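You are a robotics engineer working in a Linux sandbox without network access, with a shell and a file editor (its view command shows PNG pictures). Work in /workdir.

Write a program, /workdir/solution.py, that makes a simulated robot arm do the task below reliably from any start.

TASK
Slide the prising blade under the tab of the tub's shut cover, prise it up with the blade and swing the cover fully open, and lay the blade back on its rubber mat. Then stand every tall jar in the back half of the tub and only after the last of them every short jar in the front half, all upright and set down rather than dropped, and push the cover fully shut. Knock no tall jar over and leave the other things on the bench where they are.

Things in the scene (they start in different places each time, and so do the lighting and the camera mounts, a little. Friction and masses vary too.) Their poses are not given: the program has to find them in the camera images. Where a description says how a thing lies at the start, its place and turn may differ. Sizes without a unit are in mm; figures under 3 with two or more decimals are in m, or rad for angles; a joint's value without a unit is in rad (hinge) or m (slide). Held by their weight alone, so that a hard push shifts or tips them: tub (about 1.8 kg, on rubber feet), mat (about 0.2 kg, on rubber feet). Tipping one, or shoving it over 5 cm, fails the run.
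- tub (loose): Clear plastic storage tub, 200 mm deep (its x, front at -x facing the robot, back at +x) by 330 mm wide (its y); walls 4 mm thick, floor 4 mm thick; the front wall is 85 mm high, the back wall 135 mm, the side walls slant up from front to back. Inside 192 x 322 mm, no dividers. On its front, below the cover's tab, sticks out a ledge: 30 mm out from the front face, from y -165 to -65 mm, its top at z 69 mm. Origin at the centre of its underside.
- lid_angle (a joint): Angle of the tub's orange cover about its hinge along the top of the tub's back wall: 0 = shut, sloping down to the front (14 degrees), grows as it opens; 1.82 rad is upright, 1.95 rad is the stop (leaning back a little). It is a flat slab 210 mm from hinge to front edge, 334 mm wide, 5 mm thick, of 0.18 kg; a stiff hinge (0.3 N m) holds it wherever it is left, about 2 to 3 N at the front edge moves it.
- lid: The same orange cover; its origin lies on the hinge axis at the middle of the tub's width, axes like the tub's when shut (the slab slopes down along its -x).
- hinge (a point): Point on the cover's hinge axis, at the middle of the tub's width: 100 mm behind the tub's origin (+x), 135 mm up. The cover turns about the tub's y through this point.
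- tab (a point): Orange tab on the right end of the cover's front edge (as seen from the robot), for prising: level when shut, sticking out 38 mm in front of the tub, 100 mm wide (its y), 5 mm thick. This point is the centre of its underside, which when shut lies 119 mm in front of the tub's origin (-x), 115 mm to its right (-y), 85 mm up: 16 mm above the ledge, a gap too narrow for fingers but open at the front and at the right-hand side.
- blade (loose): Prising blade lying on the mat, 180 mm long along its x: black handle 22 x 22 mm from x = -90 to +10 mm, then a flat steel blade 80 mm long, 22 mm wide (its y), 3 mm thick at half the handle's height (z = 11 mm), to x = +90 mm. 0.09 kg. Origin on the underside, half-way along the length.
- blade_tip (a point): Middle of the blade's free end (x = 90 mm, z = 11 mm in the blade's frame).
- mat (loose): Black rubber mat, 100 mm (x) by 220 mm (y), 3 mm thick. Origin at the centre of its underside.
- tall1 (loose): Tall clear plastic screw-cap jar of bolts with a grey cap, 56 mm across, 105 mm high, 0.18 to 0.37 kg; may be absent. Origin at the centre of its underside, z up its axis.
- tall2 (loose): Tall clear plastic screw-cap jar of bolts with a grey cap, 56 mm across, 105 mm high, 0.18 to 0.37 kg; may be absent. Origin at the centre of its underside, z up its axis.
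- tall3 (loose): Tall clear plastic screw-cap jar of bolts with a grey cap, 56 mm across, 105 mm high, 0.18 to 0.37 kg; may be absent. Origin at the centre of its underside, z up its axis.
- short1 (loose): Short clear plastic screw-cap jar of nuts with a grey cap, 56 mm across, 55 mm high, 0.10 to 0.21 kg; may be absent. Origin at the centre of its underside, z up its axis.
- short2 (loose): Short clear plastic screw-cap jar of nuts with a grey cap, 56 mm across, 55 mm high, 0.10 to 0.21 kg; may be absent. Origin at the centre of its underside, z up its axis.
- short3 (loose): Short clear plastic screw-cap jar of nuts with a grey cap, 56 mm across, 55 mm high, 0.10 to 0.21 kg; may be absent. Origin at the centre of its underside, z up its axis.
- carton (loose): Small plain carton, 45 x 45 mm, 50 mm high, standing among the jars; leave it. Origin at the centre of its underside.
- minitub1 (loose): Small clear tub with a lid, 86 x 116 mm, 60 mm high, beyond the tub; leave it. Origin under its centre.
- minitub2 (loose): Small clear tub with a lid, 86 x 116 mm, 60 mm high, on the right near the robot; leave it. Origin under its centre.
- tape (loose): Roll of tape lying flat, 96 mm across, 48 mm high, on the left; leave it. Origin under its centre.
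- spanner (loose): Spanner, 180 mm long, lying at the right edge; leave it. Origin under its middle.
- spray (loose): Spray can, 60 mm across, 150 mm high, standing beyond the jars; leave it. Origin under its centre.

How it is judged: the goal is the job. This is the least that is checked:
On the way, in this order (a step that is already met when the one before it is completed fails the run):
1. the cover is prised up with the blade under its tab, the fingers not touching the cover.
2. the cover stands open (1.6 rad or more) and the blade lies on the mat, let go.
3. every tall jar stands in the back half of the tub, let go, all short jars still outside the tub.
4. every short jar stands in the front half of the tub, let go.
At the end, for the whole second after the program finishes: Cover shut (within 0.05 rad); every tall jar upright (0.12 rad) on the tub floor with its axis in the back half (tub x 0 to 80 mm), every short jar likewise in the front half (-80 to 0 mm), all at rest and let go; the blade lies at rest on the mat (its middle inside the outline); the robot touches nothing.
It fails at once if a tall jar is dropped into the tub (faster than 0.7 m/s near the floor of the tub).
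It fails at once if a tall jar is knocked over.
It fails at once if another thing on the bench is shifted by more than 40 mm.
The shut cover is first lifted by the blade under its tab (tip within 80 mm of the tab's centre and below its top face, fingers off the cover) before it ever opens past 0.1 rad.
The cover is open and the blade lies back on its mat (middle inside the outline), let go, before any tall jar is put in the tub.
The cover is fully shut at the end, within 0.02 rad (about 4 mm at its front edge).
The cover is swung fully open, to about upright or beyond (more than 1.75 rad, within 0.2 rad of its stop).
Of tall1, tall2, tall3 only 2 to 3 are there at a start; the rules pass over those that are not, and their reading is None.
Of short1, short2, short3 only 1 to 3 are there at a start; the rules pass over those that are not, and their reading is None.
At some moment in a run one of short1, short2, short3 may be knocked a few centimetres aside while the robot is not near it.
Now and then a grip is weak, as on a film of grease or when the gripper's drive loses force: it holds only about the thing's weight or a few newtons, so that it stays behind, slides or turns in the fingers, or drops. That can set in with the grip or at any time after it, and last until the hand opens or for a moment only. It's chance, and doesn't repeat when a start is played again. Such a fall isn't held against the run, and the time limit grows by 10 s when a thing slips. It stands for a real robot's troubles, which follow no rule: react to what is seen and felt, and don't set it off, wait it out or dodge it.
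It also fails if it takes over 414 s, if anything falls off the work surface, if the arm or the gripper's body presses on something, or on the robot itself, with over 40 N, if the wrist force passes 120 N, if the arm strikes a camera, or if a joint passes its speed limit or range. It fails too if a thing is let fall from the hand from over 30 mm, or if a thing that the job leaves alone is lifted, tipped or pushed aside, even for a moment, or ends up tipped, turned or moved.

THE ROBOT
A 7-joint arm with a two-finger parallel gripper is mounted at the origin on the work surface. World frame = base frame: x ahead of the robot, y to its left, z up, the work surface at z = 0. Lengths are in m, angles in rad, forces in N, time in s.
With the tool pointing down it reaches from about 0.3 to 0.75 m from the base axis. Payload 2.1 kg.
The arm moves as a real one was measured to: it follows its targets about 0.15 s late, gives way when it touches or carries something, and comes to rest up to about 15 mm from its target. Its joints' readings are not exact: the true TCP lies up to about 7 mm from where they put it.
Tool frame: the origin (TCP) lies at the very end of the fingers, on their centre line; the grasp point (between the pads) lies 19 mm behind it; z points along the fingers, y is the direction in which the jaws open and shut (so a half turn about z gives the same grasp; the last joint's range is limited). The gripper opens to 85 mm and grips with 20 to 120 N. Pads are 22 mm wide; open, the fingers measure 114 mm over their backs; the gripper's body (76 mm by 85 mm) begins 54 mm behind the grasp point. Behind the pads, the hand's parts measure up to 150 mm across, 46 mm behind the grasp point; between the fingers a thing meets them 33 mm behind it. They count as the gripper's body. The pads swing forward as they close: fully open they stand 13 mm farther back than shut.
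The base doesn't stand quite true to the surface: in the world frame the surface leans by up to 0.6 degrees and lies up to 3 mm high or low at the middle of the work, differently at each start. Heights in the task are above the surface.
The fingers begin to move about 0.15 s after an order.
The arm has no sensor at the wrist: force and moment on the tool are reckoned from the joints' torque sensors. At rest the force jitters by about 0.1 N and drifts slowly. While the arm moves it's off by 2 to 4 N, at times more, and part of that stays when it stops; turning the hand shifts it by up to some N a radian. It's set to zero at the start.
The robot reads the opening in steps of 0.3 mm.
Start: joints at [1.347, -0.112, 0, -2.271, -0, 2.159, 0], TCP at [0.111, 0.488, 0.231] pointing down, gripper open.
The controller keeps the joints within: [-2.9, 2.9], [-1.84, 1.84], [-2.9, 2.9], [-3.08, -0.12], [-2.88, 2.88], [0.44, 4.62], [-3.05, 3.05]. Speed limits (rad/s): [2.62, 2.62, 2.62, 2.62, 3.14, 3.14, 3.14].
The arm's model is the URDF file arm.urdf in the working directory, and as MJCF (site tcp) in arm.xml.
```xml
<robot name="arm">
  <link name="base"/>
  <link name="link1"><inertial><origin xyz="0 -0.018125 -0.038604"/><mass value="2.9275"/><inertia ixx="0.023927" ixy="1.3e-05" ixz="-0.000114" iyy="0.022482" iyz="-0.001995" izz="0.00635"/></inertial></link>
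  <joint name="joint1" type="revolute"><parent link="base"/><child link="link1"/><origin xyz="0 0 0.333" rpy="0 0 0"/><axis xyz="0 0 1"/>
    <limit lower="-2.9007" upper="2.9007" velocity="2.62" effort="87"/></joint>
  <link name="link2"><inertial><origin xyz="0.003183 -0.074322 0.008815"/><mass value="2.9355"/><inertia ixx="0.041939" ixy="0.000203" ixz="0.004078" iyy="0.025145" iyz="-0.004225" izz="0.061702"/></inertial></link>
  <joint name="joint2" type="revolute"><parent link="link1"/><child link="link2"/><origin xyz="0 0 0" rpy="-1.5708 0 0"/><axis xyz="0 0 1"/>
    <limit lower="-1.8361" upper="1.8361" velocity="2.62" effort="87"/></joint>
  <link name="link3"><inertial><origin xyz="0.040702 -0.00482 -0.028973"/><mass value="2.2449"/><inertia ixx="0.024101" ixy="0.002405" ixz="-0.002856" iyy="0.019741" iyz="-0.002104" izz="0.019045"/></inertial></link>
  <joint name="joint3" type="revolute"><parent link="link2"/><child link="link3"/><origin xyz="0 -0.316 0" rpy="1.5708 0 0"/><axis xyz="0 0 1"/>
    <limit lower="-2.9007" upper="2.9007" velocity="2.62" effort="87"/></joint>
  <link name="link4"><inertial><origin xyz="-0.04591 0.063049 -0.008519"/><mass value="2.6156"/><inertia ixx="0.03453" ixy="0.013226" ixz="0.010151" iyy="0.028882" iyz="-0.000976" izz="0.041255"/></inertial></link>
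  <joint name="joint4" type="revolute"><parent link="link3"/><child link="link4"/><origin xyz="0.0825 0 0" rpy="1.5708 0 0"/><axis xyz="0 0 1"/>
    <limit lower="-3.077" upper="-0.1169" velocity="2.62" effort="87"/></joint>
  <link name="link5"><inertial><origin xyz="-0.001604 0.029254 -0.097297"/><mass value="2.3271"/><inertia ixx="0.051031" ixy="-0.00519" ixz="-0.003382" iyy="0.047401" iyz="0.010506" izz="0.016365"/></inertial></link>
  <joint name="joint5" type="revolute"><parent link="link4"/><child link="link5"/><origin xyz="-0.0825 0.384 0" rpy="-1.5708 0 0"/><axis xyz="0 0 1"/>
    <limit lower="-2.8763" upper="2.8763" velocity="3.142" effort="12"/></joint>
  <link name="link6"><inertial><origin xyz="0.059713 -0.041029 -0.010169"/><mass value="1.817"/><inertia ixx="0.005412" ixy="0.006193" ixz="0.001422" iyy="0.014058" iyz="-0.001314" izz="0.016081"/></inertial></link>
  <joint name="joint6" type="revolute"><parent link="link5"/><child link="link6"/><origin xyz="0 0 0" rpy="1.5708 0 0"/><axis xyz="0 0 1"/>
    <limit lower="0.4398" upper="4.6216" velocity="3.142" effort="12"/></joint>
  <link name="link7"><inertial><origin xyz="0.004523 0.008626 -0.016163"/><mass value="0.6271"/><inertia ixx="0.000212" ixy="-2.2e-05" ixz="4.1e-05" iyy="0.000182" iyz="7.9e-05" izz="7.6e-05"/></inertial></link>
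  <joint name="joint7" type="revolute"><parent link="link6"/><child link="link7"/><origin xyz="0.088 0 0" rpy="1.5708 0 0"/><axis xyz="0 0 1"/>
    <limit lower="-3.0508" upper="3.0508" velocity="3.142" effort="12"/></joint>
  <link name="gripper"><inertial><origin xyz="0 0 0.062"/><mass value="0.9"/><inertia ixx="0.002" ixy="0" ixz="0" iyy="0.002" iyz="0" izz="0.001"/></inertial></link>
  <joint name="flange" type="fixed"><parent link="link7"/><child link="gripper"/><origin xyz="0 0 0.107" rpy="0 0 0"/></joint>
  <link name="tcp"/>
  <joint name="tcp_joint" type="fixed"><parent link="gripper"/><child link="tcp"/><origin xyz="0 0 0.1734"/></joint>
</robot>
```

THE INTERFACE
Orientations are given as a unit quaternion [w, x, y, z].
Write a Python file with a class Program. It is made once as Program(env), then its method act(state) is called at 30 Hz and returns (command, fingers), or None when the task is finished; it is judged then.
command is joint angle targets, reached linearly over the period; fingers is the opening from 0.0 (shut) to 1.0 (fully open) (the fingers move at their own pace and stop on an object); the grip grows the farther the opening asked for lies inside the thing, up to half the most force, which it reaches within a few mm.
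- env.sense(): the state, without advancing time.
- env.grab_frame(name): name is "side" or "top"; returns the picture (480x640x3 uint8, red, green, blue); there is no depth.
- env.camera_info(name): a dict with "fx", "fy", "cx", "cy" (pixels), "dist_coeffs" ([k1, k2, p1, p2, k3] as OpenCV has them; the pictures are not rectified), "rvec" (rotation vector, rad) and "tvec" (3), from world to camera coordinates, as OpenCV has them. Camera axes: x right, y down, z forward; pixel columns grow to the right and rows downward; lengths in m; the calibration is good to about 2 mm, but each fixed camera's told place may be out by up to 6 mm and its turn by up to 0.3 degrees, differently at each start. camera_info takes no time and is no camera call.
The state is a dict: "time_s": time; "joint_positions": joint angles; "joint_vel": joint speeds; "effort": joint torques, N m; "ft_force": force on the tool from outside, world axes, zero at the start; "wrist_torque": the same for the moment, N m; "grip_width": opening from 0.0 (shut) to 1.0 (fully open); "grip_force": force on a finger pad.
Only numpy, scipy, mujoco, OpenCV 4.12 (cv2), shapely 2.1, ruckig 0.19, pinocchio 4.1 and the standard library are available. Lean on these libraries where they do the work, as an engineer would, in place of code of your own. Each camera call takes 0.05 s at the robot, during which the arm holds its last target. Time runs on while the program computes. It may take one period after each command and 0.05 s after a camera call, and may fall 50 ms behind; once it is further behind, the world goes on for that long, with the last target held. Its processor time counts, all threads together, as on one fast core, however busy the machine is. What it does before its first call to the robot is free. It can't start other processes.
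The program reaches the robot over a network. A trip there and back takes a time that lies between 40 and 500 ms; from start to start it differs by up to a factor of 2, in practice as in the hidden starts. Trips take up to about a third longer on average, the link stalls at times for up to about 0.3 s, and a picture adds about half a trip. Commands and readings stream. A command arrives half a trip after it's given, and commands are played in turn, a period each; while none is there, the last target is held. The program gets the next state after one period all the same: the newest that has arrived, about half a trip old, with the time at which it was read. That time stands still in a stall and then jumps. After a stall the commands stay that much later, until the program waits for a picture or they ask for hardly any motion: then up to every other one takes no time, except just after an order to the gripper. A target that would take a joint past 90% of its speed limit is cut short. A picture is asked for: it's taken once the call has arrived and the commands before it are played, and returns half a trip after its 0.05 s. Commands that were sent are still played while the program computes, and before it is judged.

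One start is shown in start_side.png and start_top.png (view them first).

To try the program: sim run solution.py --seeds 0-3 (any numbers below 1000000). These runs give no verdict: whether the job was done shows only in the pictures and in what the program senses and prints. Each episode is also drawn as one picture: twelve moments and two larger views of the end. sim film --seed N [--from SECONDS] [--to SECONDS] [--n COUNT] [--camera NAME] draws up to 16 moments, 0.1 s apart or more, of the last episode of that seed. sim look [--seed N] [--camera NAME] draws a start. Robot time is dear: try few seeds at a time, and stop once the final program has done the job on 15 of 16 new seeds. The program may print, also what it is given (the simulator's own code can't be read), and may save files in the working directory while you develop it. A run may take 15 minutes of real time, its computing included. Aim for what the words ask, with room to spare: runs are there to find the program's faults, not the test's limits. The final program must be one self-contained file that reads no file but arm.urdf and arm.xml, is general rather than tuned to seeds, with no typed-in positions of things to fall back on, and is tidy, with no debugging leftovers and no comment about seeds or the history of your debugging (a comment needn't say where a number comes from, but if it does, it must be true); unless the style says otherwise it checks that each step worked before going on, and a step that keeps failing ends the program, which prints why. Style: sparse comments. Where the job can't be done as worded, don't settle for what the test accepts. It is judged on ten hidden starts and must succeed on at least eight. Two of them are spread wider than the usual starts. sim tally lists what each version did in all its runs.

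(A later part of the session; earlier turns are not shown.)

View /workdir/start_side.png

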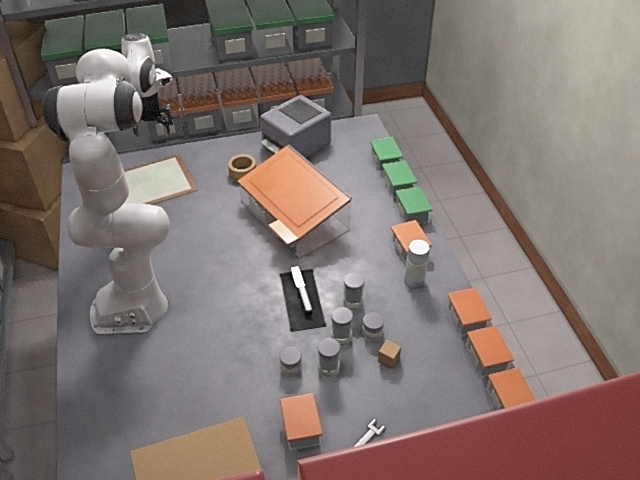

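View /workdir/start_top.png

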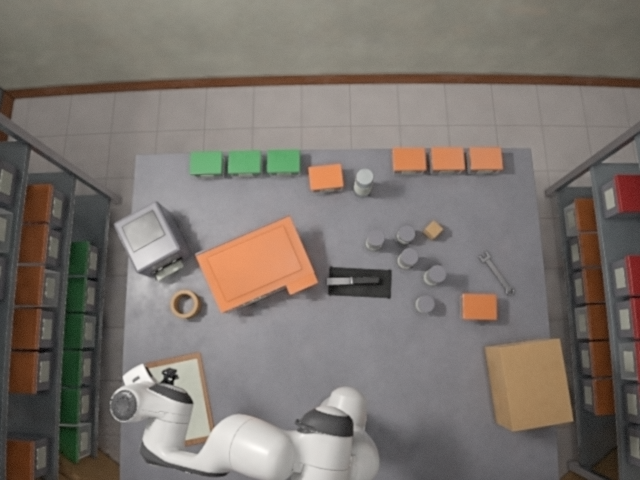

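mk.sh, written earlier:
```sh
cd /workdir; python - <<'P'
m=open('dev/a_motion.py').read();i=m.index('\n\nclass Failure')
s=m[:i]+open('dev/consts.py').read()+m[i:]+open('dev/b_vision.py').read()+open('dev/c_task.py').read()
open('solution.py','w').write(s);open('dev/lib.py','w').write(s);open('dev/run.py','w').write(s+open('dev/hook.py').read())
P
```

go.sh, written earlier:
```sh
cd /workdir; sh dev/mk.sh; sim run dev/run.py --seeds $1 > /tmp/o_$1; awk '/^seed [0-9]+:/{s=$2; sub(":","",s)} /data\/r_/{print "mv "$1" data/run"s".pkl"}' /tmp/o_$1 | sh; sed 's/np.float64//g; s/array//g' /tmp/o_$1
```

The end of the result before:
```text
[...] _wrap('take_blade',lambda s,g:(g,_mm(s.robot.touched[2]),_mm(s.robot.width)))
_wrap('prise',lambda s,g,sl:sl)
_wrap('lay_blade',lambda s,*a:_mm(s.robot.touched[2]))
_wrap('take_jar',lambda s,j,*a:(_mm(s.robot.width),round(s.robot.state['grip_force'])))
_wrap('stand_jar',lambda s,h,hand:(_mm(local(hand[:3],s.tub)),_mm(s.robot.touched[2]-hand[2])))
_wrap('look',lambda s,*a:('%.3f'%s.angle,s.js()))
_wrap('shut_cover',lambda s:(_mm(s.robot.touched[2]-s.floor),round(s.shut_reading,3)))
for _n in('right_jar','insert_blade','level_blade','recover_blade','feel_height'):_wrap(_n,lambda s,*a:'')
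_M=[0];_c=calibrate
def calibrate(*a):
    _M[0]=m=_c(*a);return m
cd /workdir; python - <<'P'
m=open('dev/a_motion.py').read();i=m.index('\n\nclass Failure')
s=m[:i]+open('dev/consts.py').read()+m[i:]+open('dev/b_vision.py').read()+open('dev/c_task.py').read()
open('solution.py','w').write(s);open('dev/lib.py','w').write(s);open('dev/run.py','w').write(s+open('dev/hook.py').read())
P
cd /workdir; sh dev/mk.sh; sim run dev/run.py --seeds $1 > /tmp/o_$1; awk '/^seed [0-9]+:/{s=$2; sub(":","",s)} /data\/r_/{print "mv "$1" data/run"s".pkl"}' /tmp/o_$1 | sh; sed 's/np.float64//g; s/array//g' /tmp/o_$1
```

```bash
cd /workdir && python - <<'P'
import re,numpy as np
W=np.round(np.load('data/W.npy'),1)
c=open('dev/consts.py').read()
i=c.index('JAR_WEIGHTS = {');j=c.index('}\n',i)+2
f=lambda r:str([float(x) for x in r])
c=c[:i]+'JAR_WEIGHTS = {\n    SHORT: [%s,\n            %s],\n    TALL: [%s,\n           %s],\n}\n'%(f(W[0,:13]),f(W[0,13:]),f(W[1,:13]),f(W[1,13:]))+c[j:]
c=c.replace('OPEN_ANGLE = 1.915','OPEN_ANGLE = 1.935').replace('TALL_TILT = 0.2\n','TALL_TILT = 0.25\n')
open('dev/consts.py','w').write(c)
v=open('dev/b_vision.py').read()
v=v.replace('''        caps = caps[(likeness > 0.13) & ~np.any(coloured, axis=0)]
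''','''        caps = caps[(likeness > 0.19) & ~np.any(coloured, axis=0)]
        for hint in hints:
            cap = hint.base + height * UP
            if hint.height == height and hint.score > 0 and not (np.linalg.norm(caps - cap, axis=1) < 0.012).any():
                caps = np.r_[caps, centre_caps(top, cap[None], [(0.004, 0.002)])[0]]
''')
open('dev/b_vision.py','w').write(v)
t=open('dev/c_task.py').read()
t=t.replace('box([0, 0.095], [-0.035, 0.035]','box([0, 0.088], [-0.03, 0.03]')
open('dev/c_task.py','w').write(t)
P
sh dev/mk.sh; cat dev/k1.py dev/dry.py; OMP_NUM_THREADS=1 python dev/k1.py | cut -c1-200
```

```text
from off import *
from multiprocessing import Pool
import time
TR=pickle.load(open('data/truth2.pkl','rb'))
def one(s):
    top,side,tub,mat,q=views(s);t=time.time();b=find_blade_on_mat(top,mat);t1=time.time();jars,spray=find_jars(top,side,0);t2=time.time();a=find_cover([top,side],tub)[1];t3=time.time()
    ex=[(j.base[:2],j.height,round(j.score,1),float(cap_likeness(top,j.base[None]+j.height*UP)[0].round(2))) for j in jars if not any(np.linalg.norm(j.base+j.height*UP-p)<.005 for p,k in TR[s])]
    print(s,len(jars)-len(ex)-len(TR[s]),'minscore %.1f lead %.1f'%(min(j.score for j in jars[:len(TR[s])]),min(j.lead for j in jars[:len(TR[s])])),ex,spray,'%.3f'%a,'t',np.array([t1-t,t2-t1,t3-t2]),flush=True)
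    u=top.camera.project(mat[:3]);M=np.c_[np.eye(2)*3,[140,75]-3*u];w=(255*(cv2.warpAffine(top.rgb,M,(280,150),flags=cv2.INTER_CUBIC).clip(0)/255)**.6).clip(0,255).astype(np.uint8)
    if b is not None:
      for P in(box([-.09,.01],[-.011,.011],[.022]),box([.01,.09],[-.011,.011],[.0125])):
        cv2.polylines(w,[(np.array(top.camera.outline([placed(P,b)]).exterior.coords)*3+M[:,2]).round().astype(np.int32)],True,(0,255,0))
    return w,(tub,mat,b,jars,spray,find_clutter(top,tub))
if __name__=='__main__':
    o=Pool(4).map(one,range(48));T=[x[0] for x in o];pickle.dump([x[1] for x in o],open('data/scenes.pkl','wb'))
    cv2.imwrite('/tmp/T.png',np.vstack([np.hstack(T[i:i+6]) for i in range(0,len(T),6)])[...,::-1])
from off import *
import lib,time
S=pickle.load(open('data/scenes.pkl','rb'))
def drive(p,g):
    n=0
    for _ in g:
        r=p.robot;n+=1;st=dict(r.state);st['joint_positions']=r.ref.copy();w=p.hold
        st['grip_width']=max(r.opening,w)/.085;st['ft_force']=np.array([0,0,20.*(r.hand[2]<p.zc)]);r.observe(st)
        p.q5=max(p.q5,abs(r.ref[4]));p.q4=min(p.q4,r.ref[3])
    return n/30
for s,(tub,mat,b,jars,spray,cl) in enumerate(S[:8]):
    p=Program.__new__(Program);p.robot=Robot({'joint_positions':np.array([0,-.3,0,-2.5,0,2.2,0]),'joint_vel':np.zeros(7),"grip_width":0,"grip_force":60});p.q5=0;p.q4=0;p.hints=[];p.counts={TALL:3,SHORT:3}
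    p.tub,p.mat,p.blade,p.jars,p.spray,p.floor,p.angle,p.shut_reading=tub,mat,b,[j for j in jars if j.score>.5],spray,0,0,0
    p.clutter=[c for c in cl if not c.intersects(footprint(tub,[-.08,.08],[-.14,.14]))];T=[];o=''
    def look():
        yield from p.robot.rise(.2);yield from p.robot.line(HOME,.4)
    p.look=look
    try:
        p.hold=0;p.zc=0;T.append(drive(p,p.feel_bench()));p.floor=0
        g,sl=p.plan_prising();o+='%.3f %.1f %.2f slant %.2f room %.0f'%(g.along,g.turn,g.tilt,sl,1e3*clearance(hand_parts(g.hand(b),.046),p.obstacles()))
        p.hold=.022;p.zc=0;T.append(drive(p,p.take_blade(g)));p.zc=-1;T.append(drive(p,p.insert_blade(g,sl))+drive(p,p.prise(g,sl)));p.angle=1.9;p.zc=.003;T.append(drive(p,p.lay_blade(g)));drive(p,look());p.hold=.056;p.zc=-1
        for h,x in((TALL,.048),(SHORT,-.045)):
            for j,y in zip([j for j in p.jars if j.height==h],(.08,-.08,0)):
                t=drive(p,p.take_jar(j));o+=' %.0f'%(1e3*clearance(hand_parts(p.robot.hand,.07),p.obstacles(j)));p.jars=[k for k in p.jars if k is not j];sl_=p.free_slot(j);o+="@%.0f,%.0f"%tuple(local(sl_[:3],tub)[:2]*1e3);t+=drive(p,p.stand_jar(h,sl_));o+='/%.0f'%(1e3*clearance(hand_parts(raised(p.robot.hand,h-.03),.064),p.obstacles()))
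                p.jars.append(Jar(placed([x,y,.004],tub),h,9,9));t+=drive(p,look());T.append(t)
        p.hold=0
        def look2():
            yield from look();p.angle=0
        p.look=look2;T.append(drive(p,p.shut_cover()))
    except Failure as e:o+=' FAIL '+str(e)
    print(s,o,np.round(T),'q5 %.2f q4 %.2f'%(p.q5,p.q4))
9 0 minscore 11.4 lead 30.2 [] [ 0.82 -0.09 -0.  ] -0.001 t [0.81 0.86 0.09]
3 0 minscore 6.3 lead 22.0 [] [ 0.77 -0.12 -0.  ] -0.000 t [0.9  0.9  0.11]
0 0 minscore 7.2 lead 19.5 [] [ 0.83 -0.09 -0.  ] 0.017 t [0.84 0.93 0.13]
6 0 minscore 7.9 lead 13.8 [] [ 0.81 -0.09 -0.  ] 0.005 t [0.92 0.94 0.13]
10 0 minscore 5.8 lead 10.1 [] [ 0.79 -0.08 -0.  ] 0.034 t [0.91 0.91 0.1 ]
4 0 minscore 13.2 lead 29.9 [(array([ 0.26, -0.74]), 0.055, np.float64(-3.0), 0.31)] [ 0.81 -0.15 -0.  ] 0.019 t [0.9  0.89 0.12]
7 0 minscore 8.2 lead 13.8 [] [ 0.78 -0.09 -0.  ] 0.018 t [0.91 0.89 0.11]
1 0 minscore 7.9 lead 24.6 [(array([0.73, 0.21]), 0.055, np.float64(-2.5), 0.19), (array([ 0.29, -0.74]), 0.055, np.float64(-3.3), 0.3)] [ 0.78 -0.14 -0.  ] 0.010 t [0.94 0.94 0.12]
11 0 minscore 14.0 lead 22.2 [] [ 0.73 -0.14 -0.  ] -0.003 t [0.91 0.86 0.11]
8 0 minscore 11.0 lead 21.5 [(array([ 0.26, -0.71]), 0.055, np.float64(-3.9), 0.3)] [ 0.79 -0.1  -0.  ] -0.014 t [0.92 0.82 0.12]
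5 0 minscore 11.4 lead 23.6 [] [ 0.76 -0.12 -0.  ] 0.020 t [0.96 0.96 0.11]
2 0 minscore 14.3 lead 29.5 [] [ 0.77 -0.1   0.  ] 0.017 t [0.91 0.88 0.12]
12 0 minscore 8.3 lead 17.4 [] [ 0.77 -0.09 -0.  ] -0.005 t [0.88 0.87 0.13]
15 0 minscore 7.7 lead 20.5 [] [ 0.76 -0.09 -0.  ] 0.007 t [0.99 0.96 0.12]
21 0 minscore 11.4 lead 18.3 [] [ 0.79 -0.11  0.  ] -0.011 t [0.96 0.87 0.11]
18 0 minscore 13.5 lead 27.2 [] [ 0.75 -0.08 -0.  ] 0.030 t [0.97 1.03 0.13]
13 0 minscore 9.8 lead 28.1 [] [ 0.76 -0.16 -0.  ] 0.010 t [0.9  0.86 0.09]
22 0 minscore 10.6 lead 26.4 [] [ 0.8  -0.11  0.  ] 0.021 t [0.84 0.93 0.12]
16 0 minscore 4.4 lead 5.8 [] [ 0.82 -0.1  -0.  ] -0.006 t [0.92 0.86 0.12]
19 0 minscore 6.5 lead 18.5 [] [ 0.8 -0.1 -0. ] 0.003 t [0.98 0.87 0.12]
14 -1 minscore 2.9 lead 12.9 [(array([ 0.51, -0.41]), 0.055, np.float64(2.9), 0.29)] [ 0.74 -0.13 -0.  ] -0.000 t [0.95 0.92 0.12]
23 0 minscore 11.5 lead 18.6 [] [ 0.78 -0.09 -0.  ] -0.017 t [0.94 0.91 0.13]
17 0 minscore 5.9 lead 11.1 [(array([0.42, 0.54]), 0.055, np.float64(-3.1), 0.31)] [ 0.81 -0.11 -0.  ] 0.015 t [0.93 0.87 0.1 ]
20 0 minscore 2.9 lead 9.0 [] [ 0.79 -0.17 -0.  ] -0.013 t [0.91 0.9  0.13]
24 0 minscore 12.7 lead 18.2 [] [ 0.74 -0.11  0.  ] 0.014 t [0.9  0.84 0.11]
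30 0 minscore 8.9 lead 21.4 [] [ 0.8 -0.1 -0. ] 0.001 t [0.88 0.88 0.12]
27 0 minscore 4.7 lead 11.2 [] [ 0.77 -0.11 -0.  ] 0.000 t [0.96 0.96 0.11]
33 0 minscore 11.0 lead 10.4 [] [ 0.74 -0.14 -0.  ] 0.003 t [1.   1.01 0.12]
25 0 minscore 5.9 lead 21.8 [] [ 0.79 -0.14 -0.  ] 0.021 t [0.97 0.86 0.13]
31 0 minscore 9.8 lead 25.2 [] [ 0.8  -0.15 -0.  ] 0.013 t [0.9  0.86 0.1 ]
28 0 minscore 7.1 lead 27.6 [] [ 0.8  -0.09 -0.  ] -0.010 t [0.93 0.84 0.11]
34 0 minscore 8.9 lead 7.4 [] [ 0.81 -0.12 -0.  ] 0.003 t [0.88 0.83 0.12]
26 0 minscore 9.8 lead 26.7 [] [ 0.79 -0.12 -0.  ] 0.010 t [0.96 0.97 0.12]
32 0 minscore 6.8 lead 12.5 [] [ 0.78 -0.13 -0.  ] 0.012 t [0.92 0.92 0.12]
29 0 minscore 7.9 lead 14.9 [] [ 0.8  -0.14 -0.  ] -0.002 t [0.91 0.97 0.12]
35 0 minscore 4.8 lead 13.9 [(array([ 0.27, -0.75]), 0.055, np.float64(-1.0), 0.2)] [ 0.8  -0.09 -0.  ] -0.005 t [0.84 0.84 0.12]
39 0 minscore 0.8 lead 13.4 [] [ 0.81 -0.11 -0.  ] -0.001 t [0.88 0.88 0.14]
36 0 minscore 10.3 lead 31.2 [(array([ 0.27, -0.76]), 0.055, np.float64(-3.9), 0.28)] [ 0.78 -0.1  -0.  ] -0.002 t [0.99 0.98 0.12]
42 0 minscore 6.2 lead 20.2 [] [ 0.78 -0.13  0.  ] 0.026 t [0.89 0.95 0.13]
45 0 minscore 7.7 lead 17.2 [] [ 0.76 -0.17 -0.  ] 0.006 t [0.94 1.17 0.14]
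40 0 minscore 10.3 lead 12.7 [] [ 0.76 -0.09 -0.  ] 0.019 t [0.97 0.87 0.13]
37 0 minscore 10.3 lead 14.1 [] [ 0.78 -0.09 -0.  ] -0.011 t [0.98 0.91 0.13]
43 0 minscore 15.0 lead 26.7 [] [ 0.78 -0.15 -0.  ] 0.003 t [0.97 1.05 0.14]
46 0 minscore 11.0 lead 19.1 [] [ 0.79 -0.1  -0.  ] 0.005 t [0.97 0.99 0.12]
41 0 minscore 6.6 lead 9.0 [] [ 0.77 -0.11  0.  ] 0.005 t [0.93 0.92 0.13]
38 0 minscore 10.7 lead 16.7 [] [ 0.81 -0.16 -0.  ] 0.008 t [0.89 0.89 0.12]
44 0 minscore 9.1 lead 19.5 [] [ 0.77 -0.12 -0.  ] -0.009 t [0.93 0.93 0.14]
47 0 minscore 11.0 lead 16.8 [] [ 0.77 -0.14 -0.  ] 0.002 t [1.01 0.9  0.12]
```

```bash
cd /workdir && python - <<'P'
t=open('dev/c_task.py').read()
i=t.index('    def free_slot');j=t.index('    def stowed')
t=t[:i]+'''    def free_slot(self, jar):
        """Where this jar is to stand, and the hand's pose: in a row of three, or else wherever there is most room."""
        obstacles = self.obstacles(jar) + self.blocked
        row, spare = (0.048, (0.04, 0.06)) if jar.height == TALL else (-0.045, (-0.025, -0.055))
        side = 0.08 if self.counts[jar.height] == 3 else 0.074
        spots = [(row, y + shift, 0, bonus) for y, bonus in ((side, 0.3), (-side, 0.2), (0, 0.1)) for shift in (0, -0.004, 0.004)]
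        spots += [(x, y, turn, 0) for x in (row, *spare) for y in np.arange(-0.11, 0.111, 0.01) for turn in (0, -0.6, 0.6)]

        def base(spot):
            return placed([*spot[:2], TUB_FLOOR], self.tub)

        def hand(spot):
            return self.jar_hand(base(spot), jar.height, self.tub[3] + spot[2])

        def room(spot):
            body = (shapely.Point(base(spot)[:2]).buffer(JAR_RADIUS), self.floor)
            return clearance(hand_parts(hand(spot), RELEASE_OPENING) + [body], obstacles)

        def merit(spot):
            gap = room(spot)
            return min(gap, 0.009) + spot[3] * (gap > 0.002)

        spot = self.best(spots, merit, lambda spot: [hand(spot)], "a place in the tub")
        if room(spot) <= 0:
            raise Failure("there is no room left in the tub")
        return base(spot), hand(spot)

    def carry_jar(self, height, hand):
        """Bring the held jar over a pose and feel for the ground; True if it stands on it."""
        robot = self.robot
        level = self.floor + height + 0.125
        if (yield from robot.rise(level, 0.15, self.jar_slipping)):
            return False
        route = [raised(hand, level)]
        for end in (robot.hand, hand):
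            x, y, _ = local(end[:3], self.tub)
            if x > 0 and y < -0.165:
                route.insert(0, pose(placed([0, min(y, -0.27), level - self.tub[2]], self.tub), *hand[3:]))
        for waypoint in route:
            if (yield from robot.line(waypoint, 0.22, self.jar_lost)):
                return False
        yield from robot.settle(0.005)
        if self.jar_lost() or (yield from robot.line(raised(hand, hand[2] + height + 0.01), 0.1, self.jar_lost)):
            return False
        yield from robot.settle()
        return (yield from self.ground_jar(hand[2]))

    def ground_jar(self, z):
        """Lower the held jar until it stands, which should be at z; True if it was about there."""
        robot = self.robot
        for depth, speed, limit in ((z + 0.018, 0.045, 6), (z - 0.02, 0.016, 5)):
            if not self.jar_lost() and (yield from robot.lower(depth, speed, limit, self.jar_lost)):
                return robot.touched[2] < z + 0.014
        return False

    def stand_jar(self, height, base, hand):
        """Stand the held jar in the tub. If it slips at once or is stopped early, it goes back to be gripped afresh."""
        robot = self.robot
        start = robot.hand
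        hand = raised(hand, hand[2] + robot.tcp[2] - start[2])
        if (yield from self.carry_jar(height, hand)):
            self.hints.append(Jar(base, height, 5))
        elif np.linalg.norm((robot.hand - start)[:2]) < 0.01:
            yield from self.ground_jar(start[2])
        elif not self.jar_lost() and robot.firm:
            if (yield from self.carry_jar(height, start)):
                self.blocked.append((shapely.Point(base[:2]).buffer(0.002), self.floor + height))
        yield from robot.jaws(RELEASE_OPENING, 0.03)
        yield from robot.rise(robot.hand[2] + 0.045, 0.06)

'''+t[j:]
t=t.replace('''        return not self.robot.grips(2 * JAR_RADIUS)
''','''        return not self.robot.grips(2 * JAR_RADIUS)

    def jar_slipping(self):
        return self.jar_lost() or not self.robot.firm
''')
t=t.replace("self.stand_jar(height, slot)","self.stand_jar(height, *slot)").replace("        self.hints = []\n","        self.hints = []\n        self.blocked = []\n")
open('dev/c_task.py','w').write(t)
h=open('dev/hook.py').read()
h=h.replace("_wrap('stand_jar',lambda s,h,hand:","_wrap('stand_jar',lambda s,h,b,hand:").replace("'level_blade',","'level_blade','carry_jar',").replace("s.tag in('stand_jar',","s.tag in('carry_jar',")
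open('dev/hook.py','w').write(h)
d=open('dev/dry.py').read()
d=d.replace("p.hints=[];","p.hints=[];p.blocked=[];").replace("local(sl_[:3],tub)","local(sl_[0],tub)").replace("t+=drive(p,p.stand_jar(h,sl_))","p.zc=sl_[1][2];t+=drive(p,p.stand_jar(h,*sl_));p.zc=-1").replace("p.angle=1.9;","p.angle=1.88;")
open('dev/dry.py','w').write(d)
P
sh dev/mk.sh; cd /workdir; OMP_NUM_THREADS=1 python dev/dry.py | cut -c1-250
```

```text
0 -0.025 0.0 0.00 slant 1.00 room 75 49@48,76/10 88@48,-76/10 18@-45,76/10 [ 7.  9. 18. 10. 24. 23. 24. 16.] q5 0.17 q4 -2.90
1 -0.040 0.0 0.00 slant 0.75 room 26 20@48,76/10 72@48,-76/10 23@-45,76/10 17@-45,-76/10 59@-45,0/6 [ 7.  9. 20. 10. 24. 23. 24. 22. 22. 16.] q5 0.11 q4 -2.92
2 -0.025 0.0 0.00 slant 1.00 room 94 52@48,76/10 32@48,-76/10 92@-45,76/10 [ 7.  9. 18. 10. 24. 23. 24. 16.] q5 0.17 q4 -2.92
3 -0.025 3.1 0.00 slant 1.00 room 42 33@48,76/10 27@48,-76/10 50@-45,76/10 118@-45,-76/10 33@-45,-0/6 [ 7.  9. 20. 10. 24. 23. 24. 22. 23. 16.] q5 0.18 q4 -2.92
4 -0.025 0.0 0.00 slant 0.50 room 53 21@48,76/10 88@48,-76/10 35@-45,76/10 [ 7.  9. 19. 10. 24. 23. 23. 17.] q5 0.15 q4 -2.93
5 -0.025 0.0 0.00 slant 0.50 room 67 19@48,76/10 46@48,-76/10 17@-45,76/10 32@-45,-76/10 23@-45,-0/6 [ 7.  9. 18. 10. 25. 23. 23. 23. 23. 17.] q5 0.15 q4 -2.97
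6 -0.025 0.0 0.00 slant 0.50 room 22 63@48,76/10 18@48,-76/10 16@-45,76/10 19@-45,-76/10 [ 7.  9. 18. 10. 23. 23. 22. 22. 17.] q5 0.08 q4 -2.82
7 -0.025 0.0 0.00 slant 1.00 room 24 85@48,76/10 19@48,-76/10 37@48,0/6 88@-45,76/10 17@-45,-76/10 [ 7.  9. 18. 10. 23. 23. 24. 23. 23. 16.] q5 0.18 q4 -2.93
```

```bash
cd /workdir && python - <<'P'
t=open('dev/c_task.py').read()
t=t.replace("        elif not self.jar_lost() and robot.firm:\n","        elif not self.jar_lost() and robot.kept_firm:\n")
open('dev/c_task.py','w').write(t)
m=open('dev/a_motion.py').read()
m=m.replace('''        self.touched = p
''','''        self.touched = p
        self.kept_firm = False
''').replace('''        self.state = state
        self.forces.append(''','''        self.state = state
        self.kept_firm &= self.firm
        self.forces.append(''').replace('''        return self.grips(width) and self.firm
''','''        self.kept_firm = self.grips(width) and self.firm
        return self.kept_firm
''').replace("from scipy.ndimage import map_coordinates\n","").replace("from shapely import affinity\n","")
open('dev/a_motion.py','w').write(m)
P
grep -n "affinity\|map_coord" dev/[abc]_*.py; sh dev/go.sh 50-53 | cut -c1-200
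```

```text
seed 50: ran (270.74 s, 13.12 s of it while the program computed)
  peaks (forces smoothed over 0.04 s; joint_speed as a share of its limit): {'wrist_N': 23.01, 'joint_speed': 0.51}
  printed:
    data/r_5534969.pkl
    18 calibrate  (([-7.7, 11.1, 11.3,  4.1, 18.7, -2.4,  0. ]), ([0.213, 0.215, 0.088, 0.372, 0.368, 0.24 , 0.143, 0.301, 0.072]))
    30 feel_bench  ((-1.5), ([ 0.491,  0.299, -0.   ,  0.492]), 'S(664,-119)14 T(615,-241)12 S(638,-325)9 S(530,-354)7 T(437,-313)6')
    43 take_blade True (BladeGrip(along=-0.025, turn=0, tilt=0, height=(0.0038724816964530763)), (-3.8), (20.6))
    55 insert_blade True 
    63 prise  0.5
    74 ** weak/lost (np.False_, np.True_) lay_blade [ 497.7 -116.3    3.3] 59.4
    74 ** weak/lost (np.False_, np.False_) lay_blade [ 497.8 -116.4    3.5] 59.2
    75 lay_blade  3.0
    79 look  ('1.896', 'S(664,-119)18 T(618,-239)16 S(636,-324)12 S(530,-354)11 T(438,-314)9')
    90 take_jar True ((54.0), 63)
    91 carry_jar False 
    91 ** weak/lost (True, np.False_) stand_jar [ 623.4 -240.8   80. ] 29.2
    91 ** weak/lost (np.False_, np.False_) stand_jar [ 626.4 -242.1  117.1] 0.0
    94 stand_jar  (([52.5, 74. , 73. ]), (-68.4))
    97 look  ('1.896', 'S(664,-119)18 T(625,-249)16 S(638,-326)16 S(531,-354)10 T(439,-312)9')
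    107 take_jar True ((54.0), 63)
    120 carry_jar True 
    123 stand_jar  (([52.5, 74. , 73. ]), (6.8))
    125 look  ('1.895', 'Tin(52,74)16 S(637,-324)15 S(664,-119)14 S(531,-354)10 T(438,-312)8')
    135 take_jar True ((54.3), 64)
    148 carry_jar True 
    151 stand_jar  (([ 52.5, -74. ,  73. ]), (4.5))
    154 look  ('1.896', 'Tin(51,-74)16 S(664,-119)14 S(636,-324)14 Tin(53,76)12 S(531,-354)11')
    166 take_jar True ((53.7), 64)
    179 carry_jar True 
    181 stand_jar  (([-45.,  76.,  28.]), (8.4))
    184 look  ('1.895', 'Sin(-42,78)21 Tin(51,-74)17 Tin(52,75)15 S(636,-323)14 S(531,-354)10')
    197 take_jar True ((53.7), 65)
    210 carry_jar True 
    213 stand_jar  (([-45., -76.,  28.]), (9.1))
    216 look  ('1.895', 'Sin(-39,-76)23 Sin(-43,78)20 Tin(50,-75)17 S(528,-354)14 Tin(52,75)14')
    230 take_jar True ((54.0), 64)
    244 carry_jar True 
    247 stand_jar  (([-25.,  -0.,  28.]), (3.8))
    249 look  ('1.895', 'Sin(-19,0)24 Sin(-39,-75)23 Sin(-40,79)21 Tin(51,-74)16 Tin(52,76)14')
    267 look  ('-0.006', 'Sin(-47,-79)5 Sin(-27,-3)5 Tin(45,71)5 Tin(46,-77)5 Sin(-48,73)3')
    267 shut_cover  ((98.3), (-0.005))
    END 267
seed 51: ran (163.13 s, 7.81 s of it while the program computed)
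  peaks (forces smoothed over 0.04 s; joint_speed as a share of its limit): {'wrist_N': 15.01, 'joint_speed': 0.46}
  printed:
    data/r_5666703.pkl
    3 ** weak/lost (True, False) calibrate [162.1 493.5 222.7] 0.0
    3 ** weak/lost (False, False) calibrate [170.  493.1 222.5] 0.0
    19 calibrate  (([-8.1,  9.6, 10.8,  5.8, 19. , -2.1,  0. ]), ([0.231, 0.105, 0.212, 0.279, 0.116, 0.207, 0.184, 0.176, 0.216]))
    31 feel_bench  ((-4.0), ([ 0.569,  0.214, -0.   ,  0.302]), 'T(539,-396)18 S(531,-289)18 T(493,-507)14 S(550,-181)12 T(416,-464)6')
    43 take_blade True (BladeGrip(along=-0.025, turn=0, tilt=0, height=(0.003200322497526612)), (-1.5), (20.6))
    56 insert_blade True 
    64 prise  0.5
    75 ** weak/lost (np.False_, np.True_) lay_blade [ 457.  -119.2    5.3] 59.8
    75 ** weak/lost (np.False_, np.False_) lay_blade [ 457.2 -119.3    5.7] 59.6
    76 lay_blade  4.9
    80 look  ('1.897', 'T(540,-398)18 S(550,-182)15 S(602,-312)14 T(497,-510)8 T(414,-467)6 S(144,621)-4')
    91 take_jar True ((54.6), 64)
    106 carry_jar True 
    108 stand_jar  (([52.5, 76. , 73. ]), (-1.2))
    111 look  ('1.896', 'Tin(52,78)19 S(602,-312)19 S(550,-182)15 T(494,-510)8 T(416,-467)6')
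    122 take_jar True ((54.6), 64)
    138 carry_jar True 
    141 stand_jar  (([ 52.5, -76. ,  73. ]), (-0.2))
    144 look  ('1.896', 'Tin(52,-76)21 Tin(52,77)19 S(601,-312)19 S(550,-182)14 T(412,-467)5')
    157 take_jar False ((80.1), 0)
    160 look  ('1.896', 'Tin(51,-75)22 Tin(52,77)19 S(602,-311)18 S(550,-182)14 S(144,621)-3')
    Stopped: a jar is no longer to be seen.
    END 160
seed 52: ran (261.55 s, 11.07 s of it while the program computed)
  peaks (forces smoothed over 0.04 s; joint_speed as a share of its limit): {'wrist_N': 20.04, 'joint_speed': 0.55}
  printed:
    data/r_5699726.pkl
    3 ** weak/lost (True, False) calibrate [115.9 491.7 226.1] 0.0
    3 ** weak/lost (False, False) calibrate [178.3 492.5 222.3] 0.0
    21 calibrate  (([-8.3,  9.6, 10.7,  5.1, 18.6, -2.8,  0. ]), ([0.208, 0.272, 0.165, 0.225, 0.137, 0.242, 0.214, 0.083, 0.225]))
    33 feel_bench  ((-1.6), ([ 0.563,  0.14 , -0.   ,  0.249]), 'T(337,-410)12 S(520,-476)11 T(538,-370)10 T(623,-243)9 S(417,-372)4')
    46 take_blade True (BladeGrip(along=-0.025, turn=0, tilt=0, height=(0.00422032329282435)), (-1.9), (20.6))
    59 insert_blade True 
    68 prise  0.5
    80 ** weak/lost (np.False_, np.True_) lay_blade [ 500.2 -205.1    5.5] 59.9
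    81 ** weak/lost (np.False_, np.False_) lay_blade [ 500.2 -205.2    5.6] 59.3
    82 lay_blade  5.4
    85 look  ('1.903', 'T(337,-411)12 T(537,-370)12 S(520,-478)11 T(624,-242)10 S(468,-371)5')
    97 take_jar True ((54.3), 64)
    110 carry_jar True 
    113 stand_jar  (([52.5, 76. , 73. ]), (3.0))
    116 look  ('1.903', 'Tin(51,77)14 S(520,-476)14 T(537,-370)11 T(623,-243)10 S(468,-372)8')
    126 take_jar True ((54.3), 64)
    141 carry_jar True 
    144 stand_jar  (([ 52.5, -76. ,  73. ]), (3.5))
    146 look  ('1.903', 'Tin(50,-76)16 Tin(51,77)14 S(520,-478)11 T(623,-243)10 S(470,-372)7')
    157 take_jar True ((54.3), 63)
    172 carry_jar True 
    175 stand_jar  (([43.7, 12.5, 73. ]), (3.7))
    177 look  ('1.903', 'Tin(41,9)19 Tin(50,-77)16 S(520,-477)14 Tin(53,77)9 S(470,-371)8')
    189 take_jar True ((54.0), 64)
    203 carry_jar True 
    206 stand_jar  (([-45.,  74.,  28.]), (4.6))
    209 look  ('1.903', 'Sin(-45,76)21 Tin(41,9)18 Tin(51,-77)15 Tin(52,78)11 S(470,-372)6')
    222 take_jar True ((54.0), 64)
    235 carry_jar True 
    237 stand_jar  (([-45., -74.,  28.]), (4.3))
    240 look  ('1.903', 'Sin(-45,-73)22 Tin(41,9)20 Sin(-44,77)19 Tin(51,-77)16 Tin(48,78)14')
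    243 ** weak/lost (True, False) shut_cover [267.7  -0.1 288. ] 0.0
    243 ** weak/lost (False, False) shut_cover [268.9  -0.2 305.6] 0.0
    258 look  ('-0.011', 'Sin(-47,70)5 Sin(-47,-78)5 Tin(46,73)5 Tin(38,7)5 Tin(46,-79)3')
    258 shut_cover  ((98.6), (-0.013))
    END 258
seed 53: ran (326.82 s, 13.16 s of it while the program computed)
  peaks (forces smoothed over 0.04 s; joint_speed as a share of its limit): {'wrist_N': 17.99, 'joint_speed': 0.5}
  printed:
    data/r_5427049.pkl
    3 ** weak/lost (True, False) calibrate [133.9 493.5 224.1] 0.0
    3 ** weak/lost (False, False) calibrate [178.3 492.5 222.3] 0.0
    21 calibrate  (([-7.9, 10.5, 10.8,  5.4, 19. , -3. ,  0. ]), ([0.355, 0.077, 0.16 , 0.134, 0.138, 0.331, 0.149, 0.107, 0.426]))
    33 feel_bench  ((1.3), ([ 0.483,  0.32 , -0.   ,  0.483]), 'T(681,-86)16 S(624,-274)14 T(689,-201)10 T(464,-536)10 S(543,-358)5 S(423,-421)5')
    45 take_blade True (BladeGrip(along=-0.025, turn=0, tilt=0, height=(0.0047824484371087085)), (1.5), (20.6))
    47 insert_blade False 
    47 ** weak/lost (True, np.False_) lay_blade [ 513.1 -179.7  197.1] 24.5
    58 ** weak/lost (np.False_, np.False_) lay_blade [ 508.1 -214.4    4.2] 15.5
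    58 ** weak/lost (np.False_, np.True_) lay_blade [ 508.2 -214.4    4.2] 16.9
    58 ** weak/lost (np.False_, np.False_) lay_blade [ 508.3 -214.4    4.4] 17.0
    59 lay_blade  4.1
    63 look  ('-0.005', 'T(681,-86)17 T(463,-535)14 T(689,-201)13 S(589,-297)13 S(542,-357)9 S(423,-423)4')
    78 take_blade True (BladeGrip(along=-0.025, turn=0, tilt=0, height=(0.0038785302624966024)), (1.6), (20.6))
    90 insert_blade True 
    98 prise  0.5
    109 ** weak/lost (np.False_, np.True_) lay_blade [ 507.2 -213.9    8.7] 59.3
    109 ** weak/lost (np.False_, np.False_) lay_blade [ 507.2 -213.9    8.8] 58.9
    110 lay_blade  8.5
    114 look  ('1.904', 'T(681,-87)17 S(590,-297)15 T(463,-535)14 T(688,-201)13 S(423,-420)8 S(543,-357)7')
    126 take_jar True ((54.3), 64)
    141 carry_jar True 
    143 stand_jar  (([52.5, 76. , 73. ]), (2.8))
    146 look  ('1.903', 'Tin(52,77)18 S(589,-297)16 T(463,-535)14 T(688,-201)13 S(543,-357)9 S(423,-423)3')
    157 take_jar True ((54.3), 63)
    172 carry_jar True 
    175 stand_jar  (([ 52.5, -76. ,  73. ]), (-0.3))
    178 look  ('1.903', 'Tin(51,77)20 Tin(48,-76)18 S(590,-296)16 T(688,-201)13 S(542,-356)9 S(424,-420)7')
    190 take_jar True ((54.3), 64)
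    205 carry_jar True 
    208 stand_jar  (([43.7, 12.5, 73. ]), (3.7))
    211 look  ('1.903', 'Tin(42,8)23 Tin(52,75)22 Tin(48,-76)18 S(589,-296)17 S(543,-358)8 S(424,-421)5')
    223 take_jar True ((54.0), 64)
    237 carry_jar True 
    240 stand_jar  (([-45.,  76.,  28.]), (3.1))
    243 look  ('1.903', 'Sin(-44,78)24 Tin(42,9)22 Tin(52,78)20 Tin(47,-76)17 S(423,-420)8 S(543,-358)6')
    254 take_jar True ((54.0), 64)
    267 carry_jar True 
    270 stand_jar  (([-45., -76.,  28.]), (1.2))
    273 look  ('1.903', 'Sin(-44,77)25 Tin(42,9)23 Tin(52,75)22 Sin(-40,-76)21 Tin(48,-76)19 S(543,-358)7')
    286 take_jar True ((54.0), 64)
    300 carry_jar True 
    302 stand_jar  (([-55.,  -0.,  28.]), (3.1))
    305 look  ('1.903', 'Sin(-43,77)23 Tin(51,76)22 Sin(-40,-76)22 Tin(42,9)21 Tin(48,-76)19 Sin(-55,-1)15')
    323 look  ('-0.005', 'Sin(-47,-78)5 Sin(-57,-2)5 Tin(45,74)5 Tin(38,8)5 Tin(46,-78)4 Sin(-47,74)3')
    323 shut_cover  ((97.9), (-0.004))
    END 323
seed 50 drawn, picture: /workdir/pics/film_67_50.png
seed 51 drawn, picture: /workdir/pics/film_67_51.png
seed 52 drawn, picture: /workdir/pics/film_67_52.png
seed 53 drawn, picture: /workdir/pics/film_67_53.png
4 run
```

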